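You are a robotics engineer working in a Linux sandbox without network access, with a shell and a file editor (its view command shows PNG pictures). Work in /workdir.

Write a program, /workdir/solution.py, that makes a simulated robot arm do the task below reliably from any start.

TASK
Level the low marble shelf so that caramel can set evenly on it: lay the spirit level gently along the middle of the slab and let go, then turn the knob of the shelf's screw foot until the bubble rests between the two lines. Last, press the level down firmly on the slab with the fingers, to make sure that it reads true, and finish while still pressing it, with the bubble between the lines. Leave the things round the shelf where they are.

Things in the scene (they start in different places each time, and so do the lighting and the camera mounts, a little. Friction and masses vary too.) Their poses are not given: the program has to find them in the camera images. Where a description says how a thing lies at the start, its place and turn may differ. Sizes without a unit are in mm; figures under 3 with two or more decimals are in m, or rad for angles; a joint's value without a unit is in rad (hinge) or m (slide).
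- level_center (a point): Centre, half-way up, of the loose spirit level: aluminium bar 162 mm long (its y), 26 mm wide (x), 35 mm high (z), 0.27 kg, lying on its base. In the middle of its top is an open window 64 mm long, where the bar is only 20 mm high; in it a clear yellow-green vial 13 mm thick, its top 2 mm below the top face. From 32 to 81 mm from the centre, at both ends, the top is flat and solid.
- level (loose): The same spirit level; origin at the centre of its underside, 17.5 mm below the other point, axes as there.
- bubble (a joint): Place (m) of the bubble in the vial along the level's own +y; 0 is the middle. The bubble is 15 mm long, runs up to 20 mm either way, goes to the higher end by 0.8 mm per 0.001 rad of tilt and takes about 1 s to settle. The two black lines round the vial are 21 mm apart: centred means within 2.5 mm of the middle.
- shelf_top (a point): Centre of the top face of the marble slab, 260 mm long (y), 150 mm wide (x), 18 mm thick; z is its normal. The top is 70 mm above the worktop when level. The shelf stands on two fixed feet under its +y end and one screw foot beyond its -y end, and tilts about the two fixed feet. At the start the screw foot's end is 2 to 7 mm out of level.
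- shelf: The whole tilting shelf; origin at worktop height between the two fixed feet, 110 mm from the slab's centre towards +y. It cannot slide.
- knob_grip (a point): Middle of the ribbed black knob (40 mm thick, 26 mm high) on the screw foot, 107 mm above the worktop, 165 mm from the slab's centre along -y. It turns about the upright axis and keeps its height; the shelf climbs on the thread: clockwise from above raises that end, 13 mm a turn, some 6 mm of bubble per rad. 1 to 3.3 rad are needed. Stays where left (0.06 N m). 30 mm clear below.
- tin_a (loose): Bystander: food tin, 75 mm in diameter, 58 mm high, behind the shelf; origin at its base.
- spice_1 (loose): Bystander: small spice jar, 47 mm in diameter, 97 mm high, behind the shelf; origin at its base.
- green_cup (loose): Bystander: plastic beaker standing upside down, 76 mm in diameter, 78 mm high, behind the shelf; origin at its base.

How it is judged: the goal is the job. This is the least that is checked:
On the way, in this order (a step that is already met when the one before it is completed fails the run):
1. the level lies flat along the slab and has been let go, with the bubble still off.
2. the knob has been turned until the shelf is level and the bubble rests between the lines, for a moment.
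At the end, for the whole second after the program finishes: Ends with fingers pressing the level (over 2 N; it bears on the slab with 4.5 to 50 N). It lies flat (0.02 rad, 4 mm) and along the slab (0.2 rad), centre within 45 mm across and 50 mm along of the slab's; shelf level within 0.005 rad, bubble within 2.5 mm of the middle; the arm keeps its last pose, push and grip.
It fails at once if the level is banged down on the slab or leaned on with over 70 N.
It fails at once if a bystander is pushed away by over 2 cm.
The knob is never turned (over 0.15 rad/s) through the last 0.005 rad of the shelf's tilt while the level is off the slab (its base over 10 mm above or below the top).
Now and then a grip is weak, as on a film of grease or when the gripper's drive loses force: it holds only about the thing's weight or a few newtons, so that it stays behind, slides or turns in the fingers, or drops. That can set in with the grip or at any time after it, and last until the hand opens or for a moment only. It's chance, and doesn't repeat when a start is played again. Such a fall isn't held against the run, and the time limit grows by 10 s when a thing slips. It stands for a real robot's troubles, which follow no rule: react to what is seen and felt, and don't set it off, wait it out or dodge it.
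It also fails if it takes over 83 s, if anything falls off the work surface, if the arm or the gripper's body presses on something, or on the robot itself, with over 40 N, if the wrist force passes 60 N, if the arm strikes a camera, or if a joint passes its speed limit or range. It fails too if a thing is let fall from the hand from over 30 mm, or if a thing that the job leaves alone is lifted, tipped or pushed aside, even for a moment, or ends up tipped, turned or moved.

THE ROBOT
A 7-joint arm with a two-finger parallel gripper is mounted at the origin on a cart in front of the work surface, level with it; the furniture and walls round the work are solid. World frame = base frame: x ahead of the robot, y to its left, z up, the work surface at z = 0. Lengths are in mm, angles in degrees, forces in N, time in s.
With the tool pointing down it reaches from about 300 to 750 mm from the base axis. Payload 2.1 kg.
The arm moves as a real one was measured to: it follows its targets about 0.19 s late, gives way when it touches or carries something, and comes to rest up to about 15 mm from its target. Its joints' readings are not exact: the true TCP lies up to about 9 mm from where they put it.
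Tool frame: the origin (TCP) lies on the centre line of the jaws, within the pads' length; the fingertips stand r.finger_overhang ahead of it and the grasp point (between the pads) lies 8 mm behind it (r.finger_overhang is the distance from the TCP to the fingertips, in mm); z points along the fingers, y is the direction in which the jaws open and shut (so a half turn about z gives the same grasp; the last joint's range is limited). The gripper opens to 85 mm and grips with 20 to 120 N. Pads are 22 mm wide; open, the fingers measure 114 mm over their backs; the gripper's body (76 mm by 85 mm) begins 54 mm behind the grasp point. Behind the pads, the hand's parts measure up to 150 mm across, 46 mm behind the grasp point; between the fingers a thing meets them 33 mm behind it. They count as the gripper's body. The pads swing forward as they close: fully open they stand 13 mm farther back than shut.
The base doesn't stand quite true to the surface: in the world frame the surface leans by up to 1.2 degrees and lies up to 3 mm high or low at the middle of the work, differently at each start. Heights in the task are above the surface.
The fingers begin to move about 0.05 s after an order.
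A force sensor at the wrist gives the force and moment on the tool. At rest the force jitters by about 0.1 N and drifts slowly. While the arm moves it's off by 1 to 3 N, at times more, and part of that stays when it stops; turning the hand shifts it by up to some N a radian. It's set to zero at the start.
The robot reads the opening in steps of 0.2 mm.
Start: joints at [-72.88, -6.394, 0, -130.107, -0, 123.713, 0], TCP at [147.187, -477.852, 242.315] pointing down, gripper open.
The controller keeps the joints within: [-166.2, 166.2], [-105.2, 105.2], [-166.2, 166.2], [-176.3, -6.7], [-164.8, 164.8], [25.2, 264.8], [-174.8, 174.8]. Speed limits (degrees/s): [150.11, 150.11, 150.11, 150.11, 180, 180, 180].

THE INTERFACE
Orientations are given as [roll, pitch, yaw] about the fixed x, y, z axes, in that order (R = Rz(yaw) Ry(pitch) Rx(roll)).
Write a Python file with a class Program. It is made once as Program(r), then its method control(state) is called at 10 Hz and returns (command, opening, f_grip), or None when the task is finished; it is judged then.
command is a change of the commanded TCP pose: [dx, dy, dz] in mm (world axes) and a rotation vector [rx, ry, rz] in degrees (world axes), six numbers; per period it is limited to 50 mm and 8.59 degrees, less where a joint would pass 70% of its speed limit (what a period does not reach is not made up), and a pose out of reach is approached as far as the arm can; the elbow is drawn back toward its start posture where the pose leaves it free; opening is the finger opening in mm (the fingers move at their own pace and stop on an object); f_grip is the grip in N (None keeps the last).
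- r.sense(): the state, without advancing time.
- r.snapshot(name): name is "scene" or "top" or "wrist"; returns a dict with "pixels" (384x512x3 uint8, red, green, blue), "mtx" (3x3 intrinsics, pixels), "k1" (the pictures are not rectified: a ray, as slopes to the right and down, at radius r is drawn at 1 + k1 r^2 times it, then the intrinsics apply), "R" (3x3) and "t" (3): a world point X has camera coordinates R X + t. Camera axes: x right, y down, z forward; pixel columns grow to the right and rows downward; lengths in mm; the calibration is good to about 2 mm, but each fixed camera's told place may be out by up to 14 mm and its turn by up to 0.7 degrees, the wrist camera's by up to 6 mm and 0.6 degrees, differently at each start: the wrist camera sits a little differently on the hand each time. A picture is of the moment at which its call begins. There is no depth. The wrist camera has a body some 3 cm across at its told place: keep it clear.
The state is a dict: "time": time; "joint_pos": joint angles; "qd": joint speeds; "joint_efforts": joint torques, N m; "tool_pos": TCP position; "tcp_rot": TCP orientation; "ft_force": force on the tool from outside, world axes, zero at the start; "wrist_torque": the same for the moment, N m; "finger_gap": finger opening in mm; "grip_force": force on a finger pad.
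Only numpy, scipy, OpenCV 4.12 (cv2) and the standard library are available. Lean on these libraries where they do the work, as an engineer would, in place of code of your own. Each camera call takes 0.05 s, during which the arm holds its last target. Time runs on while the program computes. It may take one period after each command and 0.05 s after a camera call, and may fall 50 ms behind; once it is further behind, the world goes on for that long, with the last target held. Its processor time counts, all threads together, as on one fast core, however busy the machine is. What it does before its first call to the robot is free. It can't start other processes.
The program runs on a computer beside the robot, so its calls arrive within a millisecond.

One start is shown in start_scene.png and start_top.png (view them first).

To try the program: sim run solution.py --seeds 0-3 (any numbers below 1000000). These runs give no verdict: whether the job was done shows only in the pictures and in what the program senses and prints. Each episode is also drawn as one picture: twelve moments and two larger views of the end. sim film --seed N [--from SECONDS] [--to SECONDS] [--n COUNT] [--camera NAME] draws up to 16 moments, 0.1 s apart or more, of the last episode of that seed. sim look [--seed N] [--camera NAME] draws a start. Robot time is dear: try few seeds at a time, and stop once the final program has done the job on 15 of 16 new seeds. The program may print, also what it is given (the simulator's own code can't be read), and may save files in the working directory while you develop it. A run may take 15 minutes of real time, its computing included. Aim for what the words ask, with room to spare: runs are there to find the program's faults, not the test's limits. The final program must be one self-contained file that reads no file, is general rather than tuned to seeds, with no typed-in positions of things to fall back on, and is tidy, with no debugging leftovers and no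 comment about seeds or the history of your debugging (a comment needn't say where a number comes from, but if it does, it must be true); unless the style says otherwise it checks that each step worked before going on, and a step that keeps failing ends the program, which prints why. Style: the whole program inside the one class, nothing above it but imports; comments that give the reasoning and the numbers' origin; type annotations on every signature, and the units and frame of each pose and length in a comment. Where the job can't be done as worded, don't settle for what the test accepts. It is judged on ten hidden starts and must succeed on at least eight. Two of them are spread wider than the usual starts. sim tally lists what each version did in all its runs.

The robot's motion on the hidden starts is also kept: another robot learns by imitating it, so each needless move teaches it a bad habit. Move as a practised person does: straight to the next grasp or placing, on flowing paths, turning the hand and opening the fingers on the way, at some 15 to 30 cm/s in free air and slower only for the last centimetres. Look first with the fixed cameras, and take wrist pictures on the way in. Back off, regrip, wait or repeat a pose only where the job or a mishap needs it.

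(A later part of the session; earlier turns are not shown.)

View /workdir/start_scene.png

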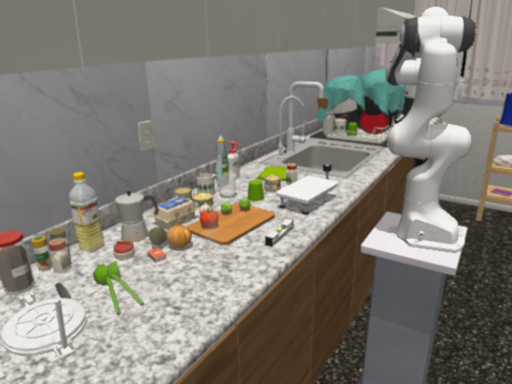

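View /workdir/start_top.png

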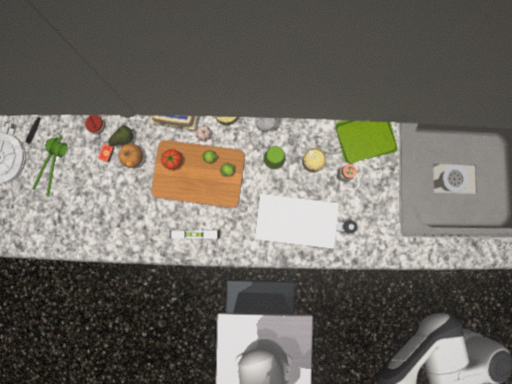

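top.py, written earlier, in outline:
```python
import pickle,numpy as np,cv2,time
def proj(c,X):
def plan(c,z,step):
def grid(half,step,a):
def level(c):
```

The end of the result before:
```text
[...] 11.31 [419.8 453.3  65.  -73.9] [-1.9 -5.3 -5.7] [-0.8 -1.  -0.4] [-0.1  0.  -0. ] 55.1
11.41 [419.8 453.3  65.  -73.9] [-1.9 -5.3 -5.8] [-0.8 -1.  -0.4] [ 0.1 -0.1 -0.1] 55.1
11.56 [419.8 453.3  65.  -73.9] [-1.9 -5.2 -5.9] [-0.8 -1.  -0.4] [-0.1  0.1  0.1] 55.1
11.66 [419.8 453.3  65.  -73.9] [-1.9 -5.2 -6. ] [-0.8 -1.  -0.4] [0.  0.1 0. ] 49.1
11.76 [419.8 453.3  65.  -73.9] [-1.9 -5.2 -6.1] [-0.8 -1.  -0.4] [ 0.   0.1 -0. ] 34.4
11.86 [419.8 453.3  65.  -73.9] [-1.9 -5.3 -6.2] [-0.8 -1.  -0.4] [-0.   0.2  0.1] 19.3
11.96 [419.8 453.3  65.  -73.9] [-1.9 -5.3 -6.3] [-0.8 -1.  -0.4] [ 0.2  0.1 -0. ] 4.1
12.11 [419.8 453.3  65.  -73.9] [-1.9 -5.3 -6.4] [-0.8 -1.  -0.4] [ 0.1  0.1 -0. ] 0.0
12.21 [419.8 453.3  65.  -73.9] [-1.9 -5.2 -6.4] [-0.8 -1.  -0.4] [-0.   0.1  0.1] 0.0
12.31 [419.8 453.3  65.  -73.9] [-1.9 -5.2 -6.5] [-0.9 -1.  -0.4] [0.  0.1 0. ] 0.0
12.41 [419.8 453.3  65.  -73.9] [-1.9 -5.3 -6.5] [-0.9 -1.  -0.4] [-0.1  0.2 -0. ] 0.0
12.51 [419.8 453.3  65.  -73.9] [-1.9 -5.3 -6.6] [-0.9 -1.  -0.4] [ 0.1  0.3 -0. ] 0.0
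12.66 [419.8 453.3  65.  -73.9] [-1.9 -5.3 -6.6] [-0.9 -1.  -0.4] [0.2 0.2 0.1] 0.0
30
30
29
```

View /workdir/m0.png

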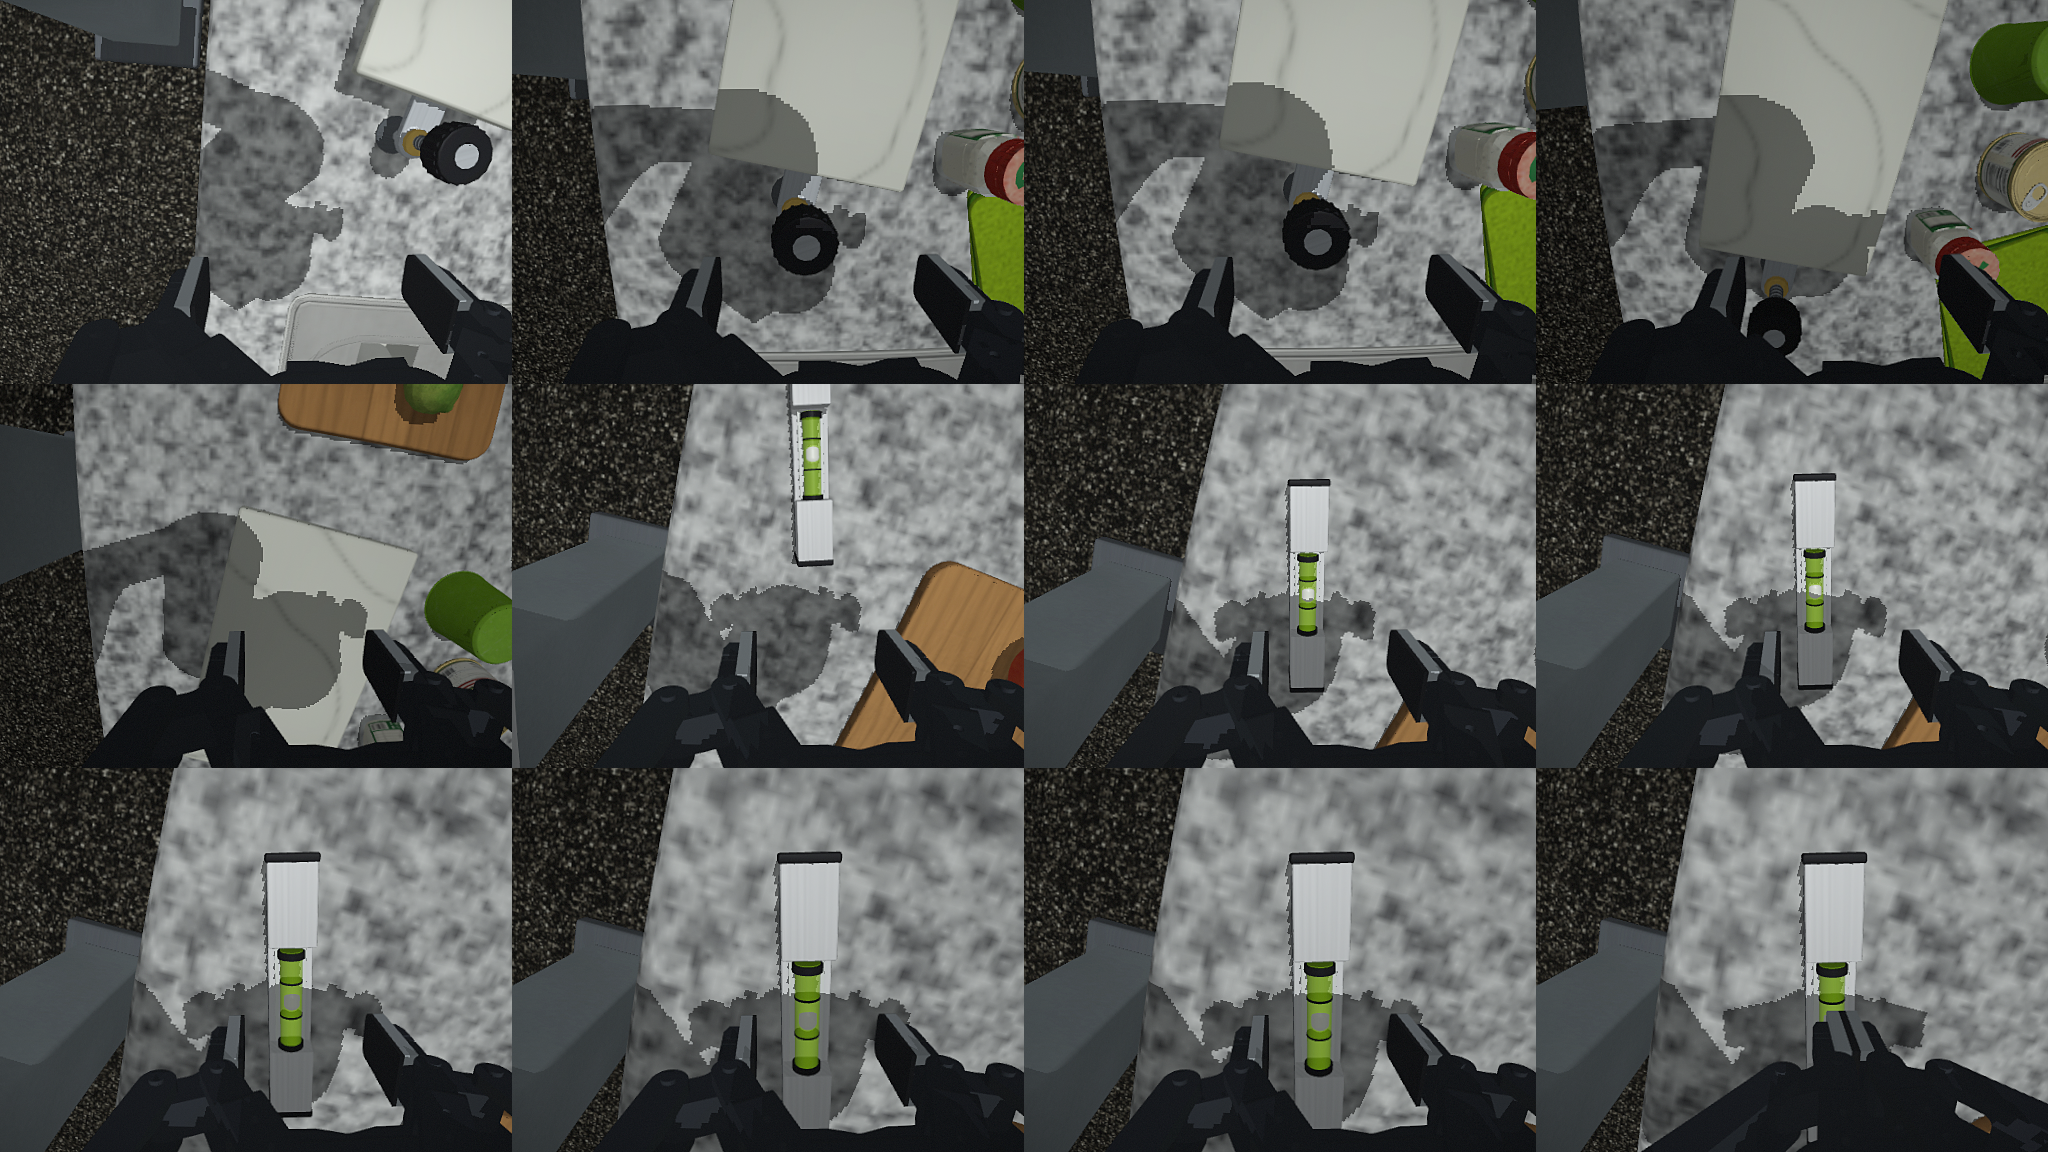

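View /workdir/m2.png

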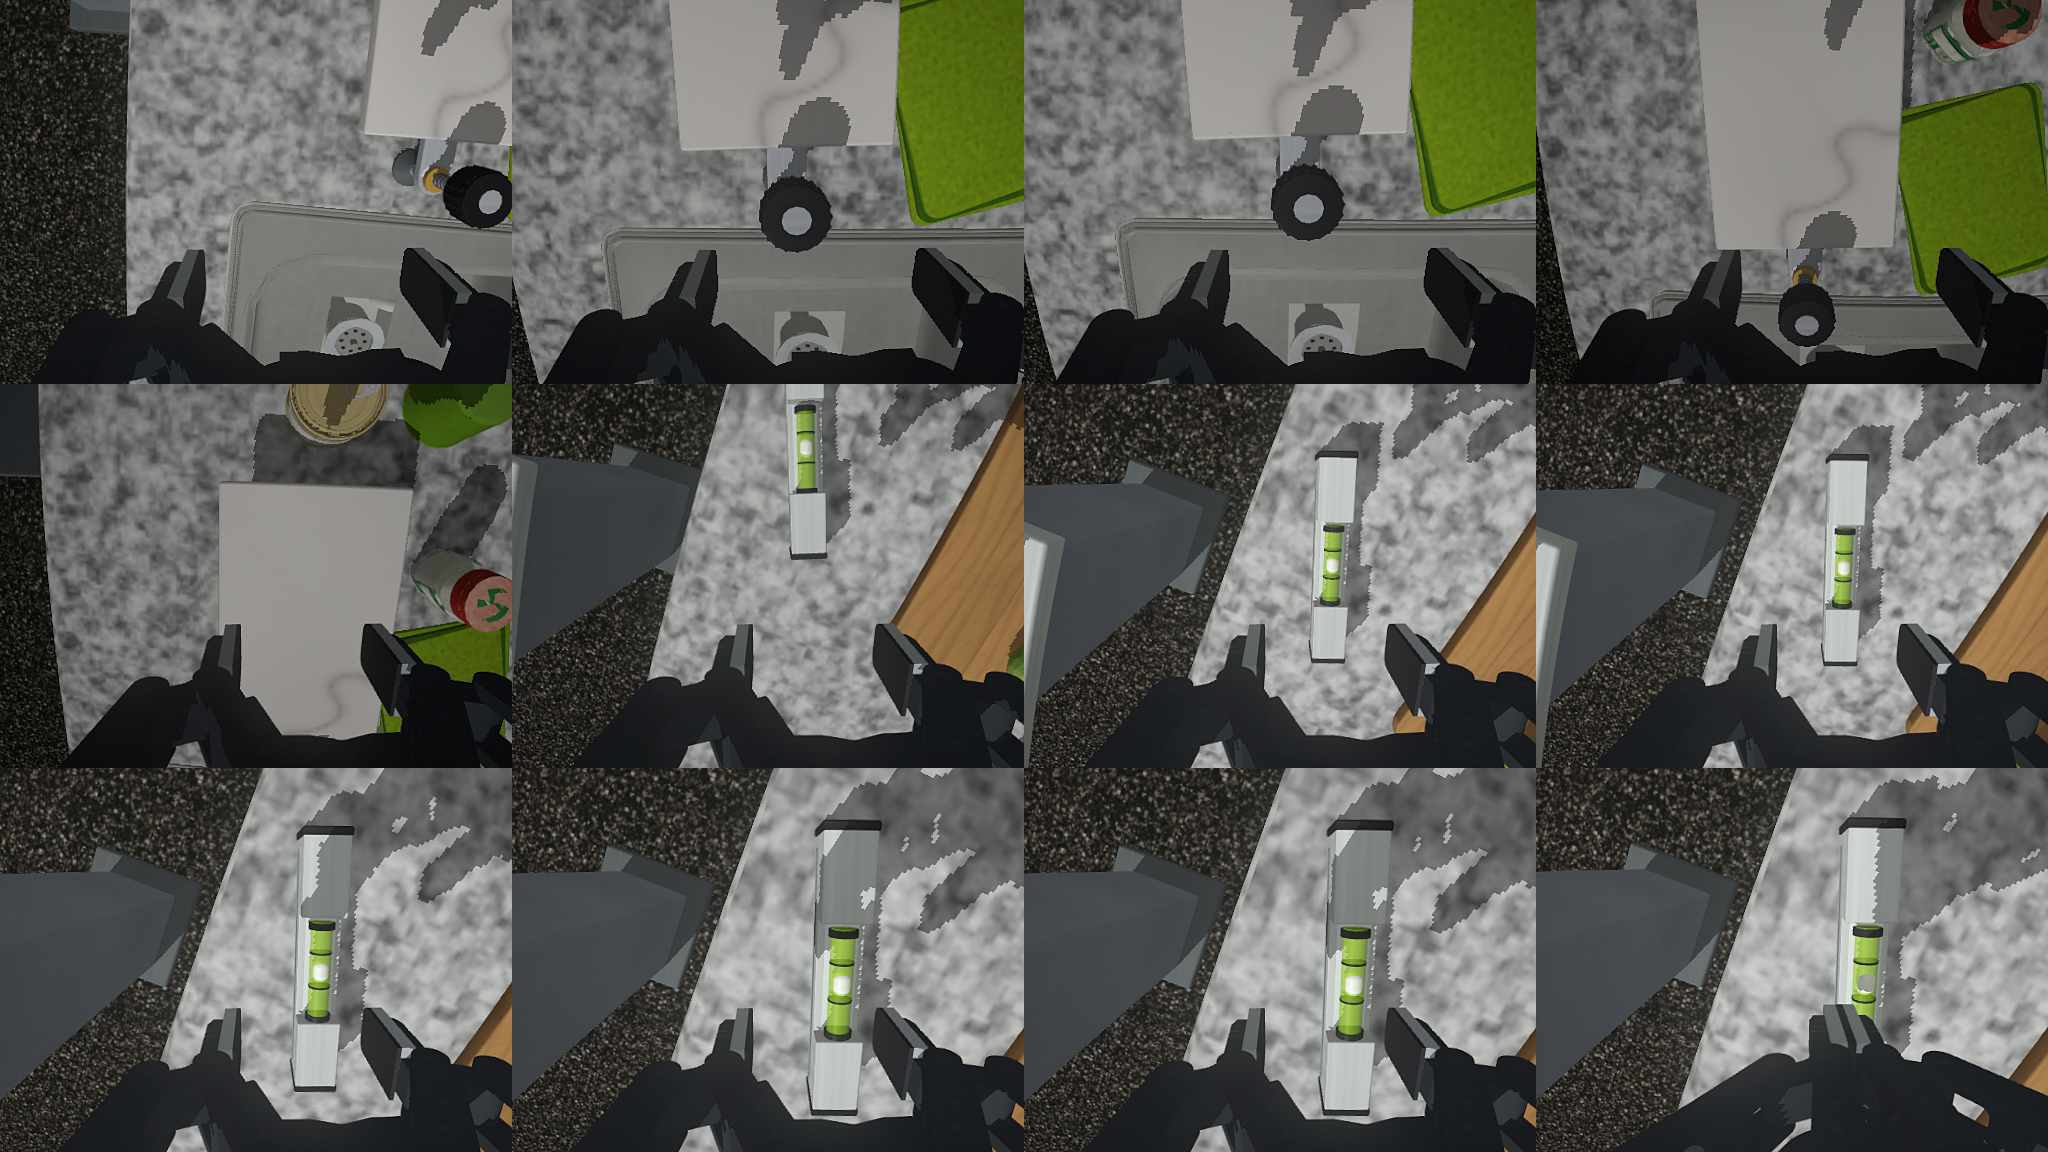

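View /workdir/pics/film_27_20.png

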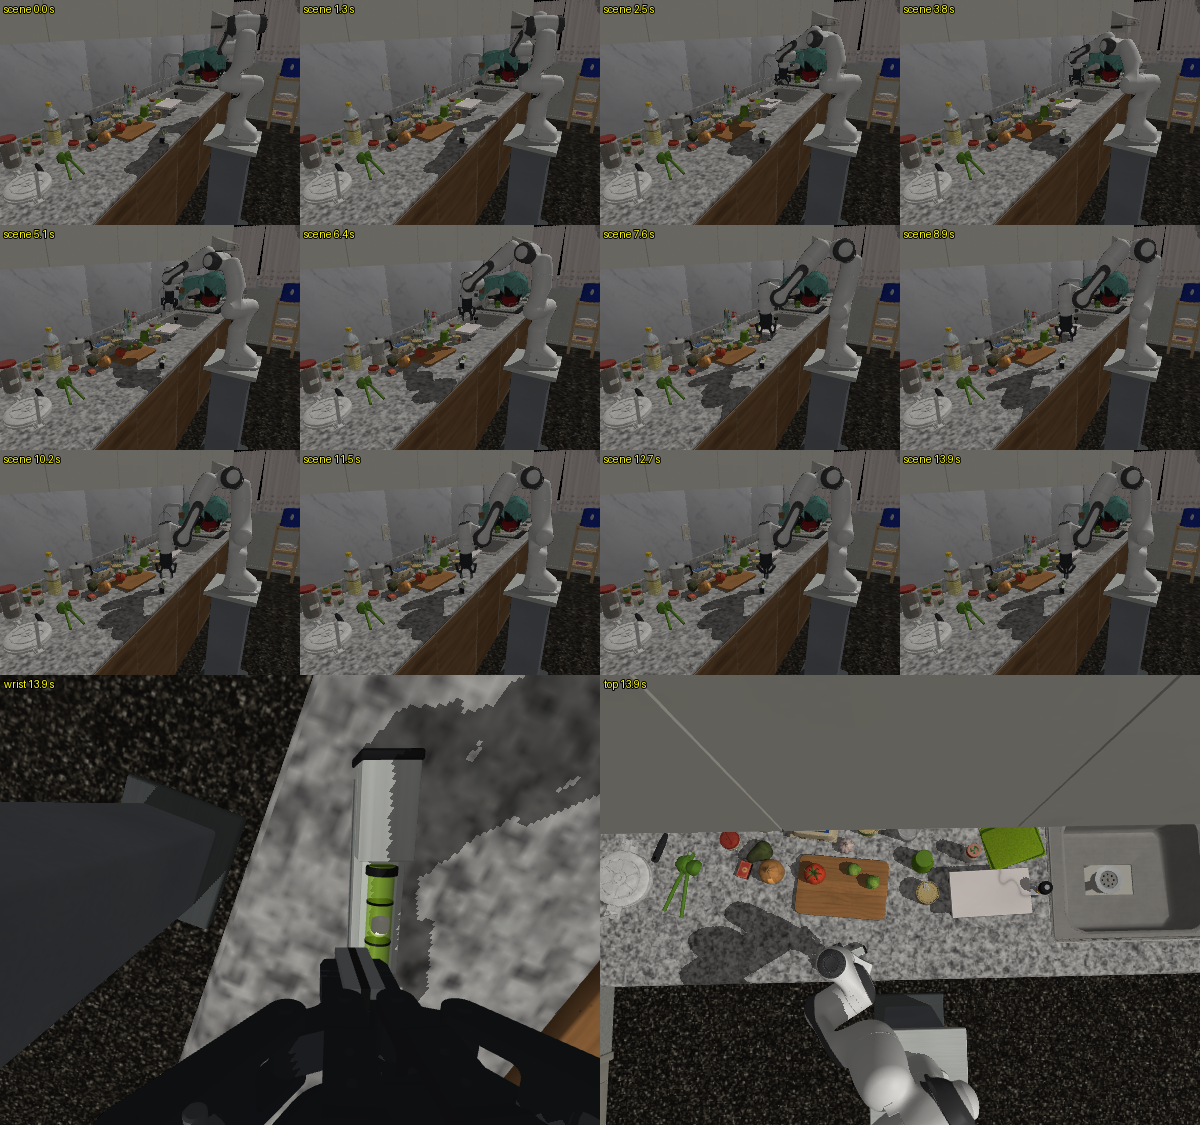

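```bash
cd /workdir; cat > m4.py <<'E'
import pickle,numpy as np,cv2,sys
rows=[];r2=[]
for k,i in enumerate((4307,4254,4142)):
    log,pics,l,b=pickle.load(open(f'data/fly{i}.pkl','rb'))
    z=lambda im,f:cv2.resize(im[...,::-1],None,fx=f,fy=f,interpolation=cv2.INTER_CUBIC)
    rows.append(z(pics[-3][1]['pixels'][40:340,240:380],3.6))
    r2.append(np.vstack([z(pics[8][1]['pixels'][150:290,230:360],4),z(pics[8][1]['pixels'][240:340,390:500],520/110),z(pics[8][1]['pixels'][240:340,140:250],520/110)]))
cv2.imwrite('m0.png',np.hstack(rows));cv2.imwrite('m1.png',np.hstack(r2))
E
python3 m4.py
```

View /workdir/m0.png

View /workdir/m1.png

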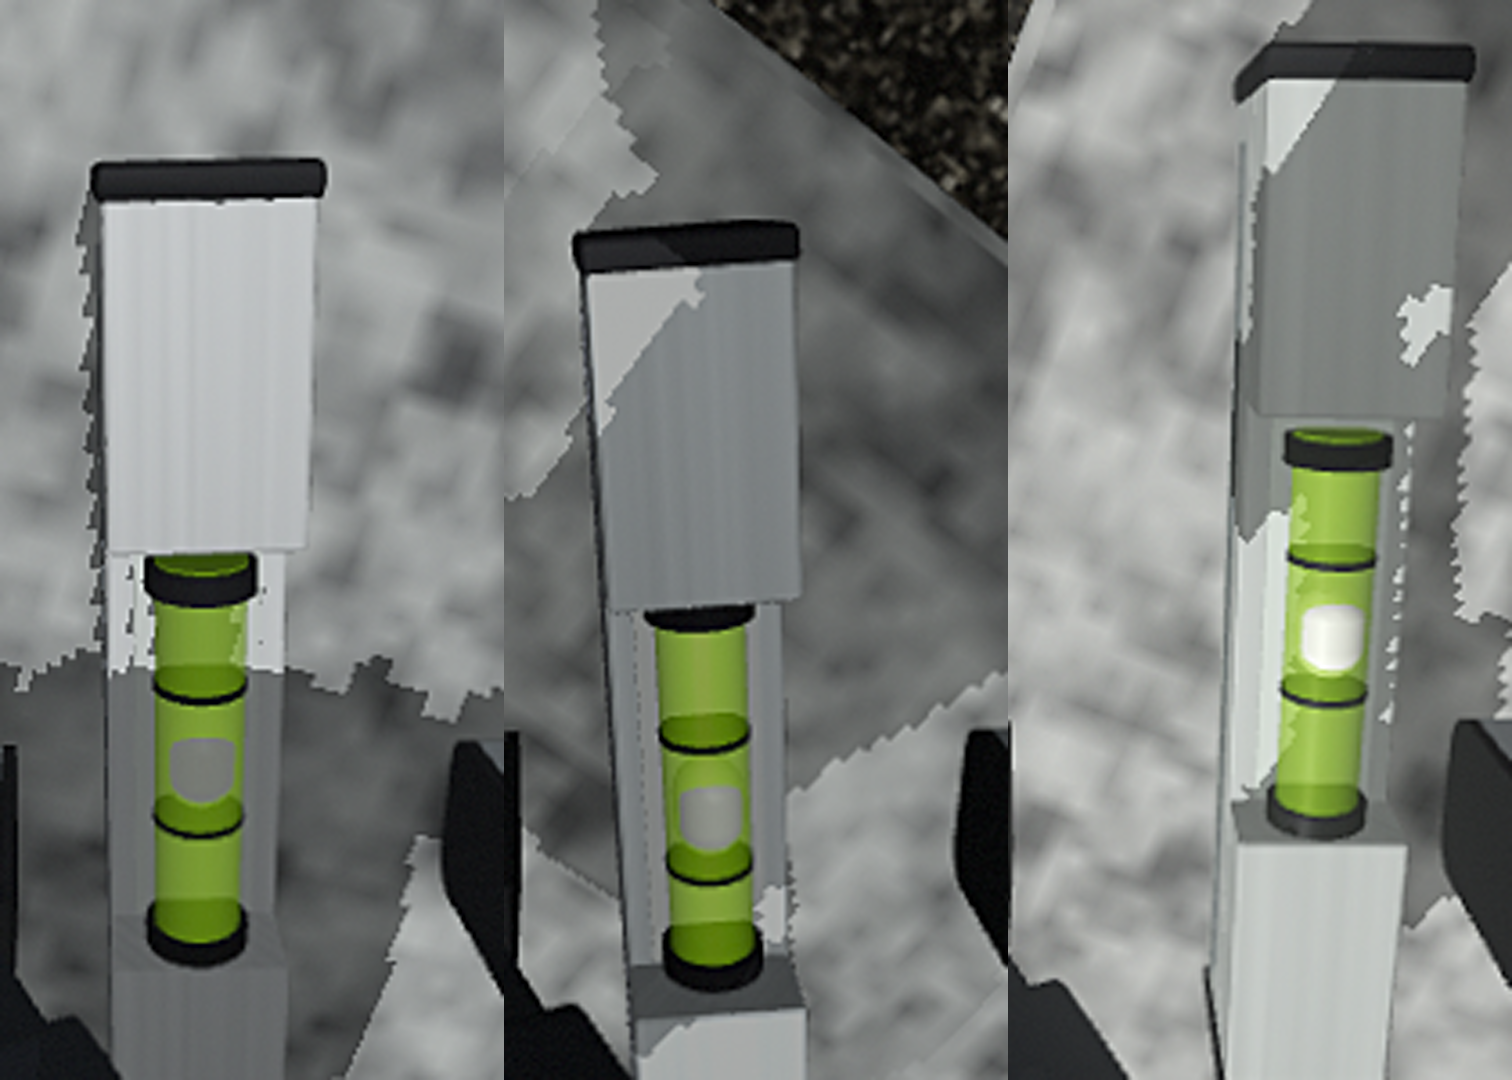

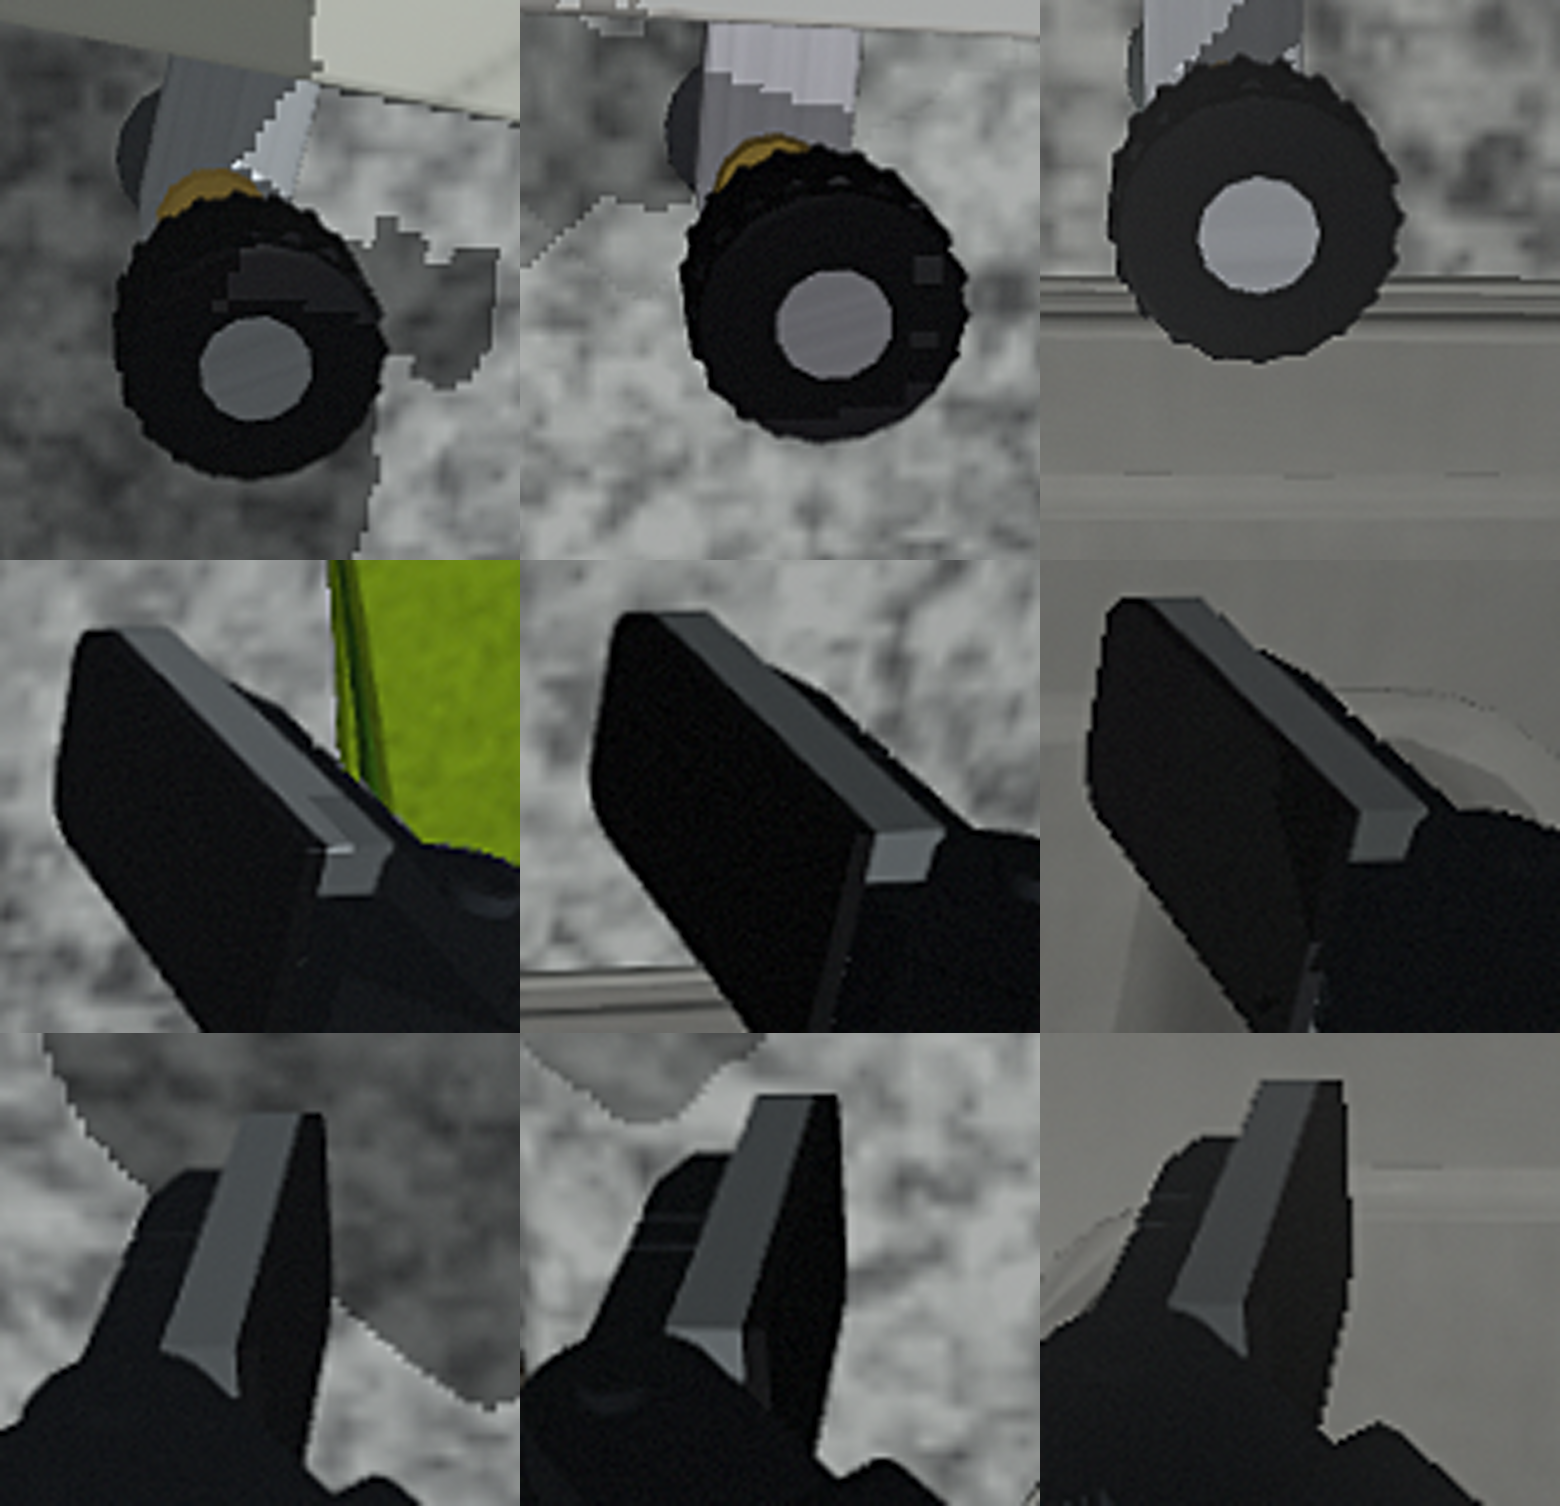

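```bash
cd /workdir; cat > geo.py <<'E'
import pickle,numpy as np,cv2,time
from scipy.optimize import least_squares
from scipy.spatial.transform import Rotation as Ro
from top import proj
np.set_printoptions(precision=2,suppress=True,linewidth=200)
def samp(im,uv): uv=uv.astype(np.float32);return cv2.remap(im,uv[...,0],uv[...,1],cv2.INTER_LINEAR,borderMode=cv2.BORDER_REPLICATE)
def seg(a,b,n):
    p=np.linspace(a,b,n+1);return np.stack([p[:-1],p[1:]],1)
def fit(c,im,model,p0,sig,reaches,thr=.35,show=None):
    p=np.array(p0,float)
    for reach in reaches:
        e=proj(c,model(p));m=e.mean(1);t=e[:,1]-e[:,0];t/=np.linalg.norm(t,axis=1,keepdims=True);n=np.c_[t[:,1],-t[:,0]]
        s=np.arange(-reach-2.5,reach+2.6,.5);pr=samp(im,m[:,None]+n[:,None]*s[:,None])
        lg=np.log(pr+10);g=(lg[:,6:]-lg[:,:-6])[:,2:-2];k=g.argmax(1)+5
        i=k[:,None]+np.arange(-4,5);r=np.arange(len(m))[:,None]
        w=np.maximum(pr[r,i+1]-pr[r,i-1],0)**2+1e-6;off=(w*s[i]).sum(1)/w.sum(1);ok=g.max(1)>thr
        tg=m+n*off[:,None]
        f=lambda q:np.r_[((proj(c,model(q)).mean(1)-tg)*n).sum(1)[ok],(q-p0)/sig]
        o=least_squares(f,p,loss='cauchy',f_scale=max(.7,reach/5),max_nfev=10);p=o.x
    return p,o.fun[:ok.sum()],tg[ok],proj(c,model(p))
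def tool(st): return Ro.from_euler('xyz',st['tcp_rot'],degrees=True).as_matrix(),st['tool_pos']
def pads(h,tip=-2.):
    return np.concatenate([seg([9,-h,tip],[-8,-h,tip],8)[:,::-1],seg([11,-h,tip-3],[11,-h,tip-25],8),seg([-11,-h-1.5,tip-32],[-11,-h-1.5,tip-3],8),
      seg([9,h,tip],[-8,h,tip],8),seg([11,h,tip-25],[11,h,tip-3],8),seg([-11,h+1.5,tip-3],[-11,h+1.5,tip-32],8)])[:,::-1]
if __name__=='__main__':
  out=[]
  for i in (4307,4254,4142):
    log,pics,l,b=pickle.load(open(f'data/fly{i}.pkl','rb'))
    im=np.max([c['pixels'].max(-1) for st,c in pics[:6]],0).astype(np.float32)
    st,c=pics[3];R,p=tool(st);c=dict(c,R=c['R']@R,t=c['R']@p+c['t'])
    print(-c['R'].T@c['t'])
    M=pads(st['finger_gap']/2)
    for flip in (1,-1):
      q,res,tg,e=fit(c,im,lambda q:M[:,::flip]-q,[0,0,0],10.,(14,6,3,2))
      print(i,flip,q,len(res),np.median(abs(res)))
      if flip==1: print(res)
      v=cv2.cvtColor(cv2.resize(im.astype(np.uint8),None,fx=4,fy=4),8)
      for a,b in e: cv2.line(v,tuple((a*4+1.5).astype(int)),tuple((b*4+1.5).astype(int)),(0,0,255))
      for a in tg: cv2.circle(v,tuple((a*4+1.5).astype(int)),2,(0,255,0))
      out.append(v[920:1400,600:2000])
  cv2.imwrite('m0.png',np.vstack(out[::2]))
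  # lag model
  for i in (4307,4254,4142):
    log,*_=pickle.load(open(f'data/fly{i}.pkl','rb'))
    t=np.array([s['time'] for s,p in log]);X=np.array([[*s['tool_pos'],s['tcp_rot'][2]] for s,p in log]);P=np.array([p for s,p in log])
    for d in (.15,.2,.25,.3,.35):
        Y=np.array([np.interp(t-d,t+.1,P[:,k]) for k in range(4)]).T; print(d,(X-Y).std(0),end=' | ')
    print()
E
python3 geo.py
```

View /workdir/m0.png

```text
[ -72.37   20.88 -130.7 ]
4307 1 [-3.47  2.64  0.57] 48 0.21764441534661383
[ 0.28 -0.14  0.15 -0.33 -0.12 -0.07 -0.37 -0.11 -0.12  0.02  0.22  0.12  0.18  0.3   0.5   0.48 -0.15  0.04  0.02  0.08  0.11  0.21  0.38 -0.17  0.86  0.8   0.56  0.53  1.25  1.09  0.83 -0.39 -0.74
 -0.3  -0.13 -0.01  0.08  0.23  0.16  0.06  1.63 -0.28  0.02  0.22  0.18  0.28  0.49  0.43]
4307 -1 [3.2  0.29 6.66] 14 0.3017846402624375
[ -72.37   20.89 -130.7 ]
4254 1 [-0.42  2.47  3.56] 48 0.2315885614964731
[ 0.29 -0.29 -0.4  -0.12  0.03 -0.25 -0.14  0.01  0.22  0.06  0.08  0.24  0.01  0.45  0.36  0.36 -0.06  0.13 -0.02  0.22  0.22  0.09  0.18 -1.12  0.5   0.35  0.29  0.48  0.54  0.5   0.33  0.48 -1.41
 -0.41 -0.27 -0.16 -0.06 -0.1  -0.14  0.4   0.25  0.14  0.07  0.04  0.24  0.27  0.12  0.02]
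4254 -1 [5.94 0.07 9.56] 17 0.3359202908497288
[ -72.37   20.88 -130.7 ]
4142 1 [-0.04  0.9   1.52] 48 0.19530993239129202
[ 0.45 -0.12 -0.06 -0.14 -0.18 -0.03 -0.46 -0.19 -0.11  0.05  0.08  0.02  0.05  0.21  0.38  0.36 -0.18 -0.14 -0.05  0.19 -0.02  0.21  0.34 -0.72  0.41  0.22  0.2   0.75  0.52  0.34  0.08  0.93 -3.29
 -0.41 -0.2  -0.07  0.28  0.32 -0.08  0.07  0.57  0.13 -0.03  0.1   0.07  0.26  0.42  0.46]
4142 -1 [ 2.4  -3.05 10.17] 17 0.102197321768662
0.15 [7.   6.75 4.23 0.65] | 0.2 [4.97 4.12 3.   0.56] | 0.25 [5.34 5.91 2.15 0.57] | 0.3 [7.75 9.96 2.15 0.66] | 0.35 [10.95 14.47  3.04  0.81] | 
0.15 [6.56 6.05 3.99 3.28] | 0.2 [4.78 3.76 2.76 2.73] | 0.25 [4.77 4.44 1.97 2.58] | 0.3 [6.52 7.29 2.15 2.85] | 0.35 [ 9.08 10.69  3.16  3.49] | 
0.15 [9.54 7.38 4.02 0.39] | 0.2 [5.41 4.97 2.99 0.29] | 0.25 [4.15 5.53 2.53 0.4 ] | 0.3 [7.45 8.54 2.93 0.61] | 0.35 [11.98 12.28  3.92  0.85] |
```

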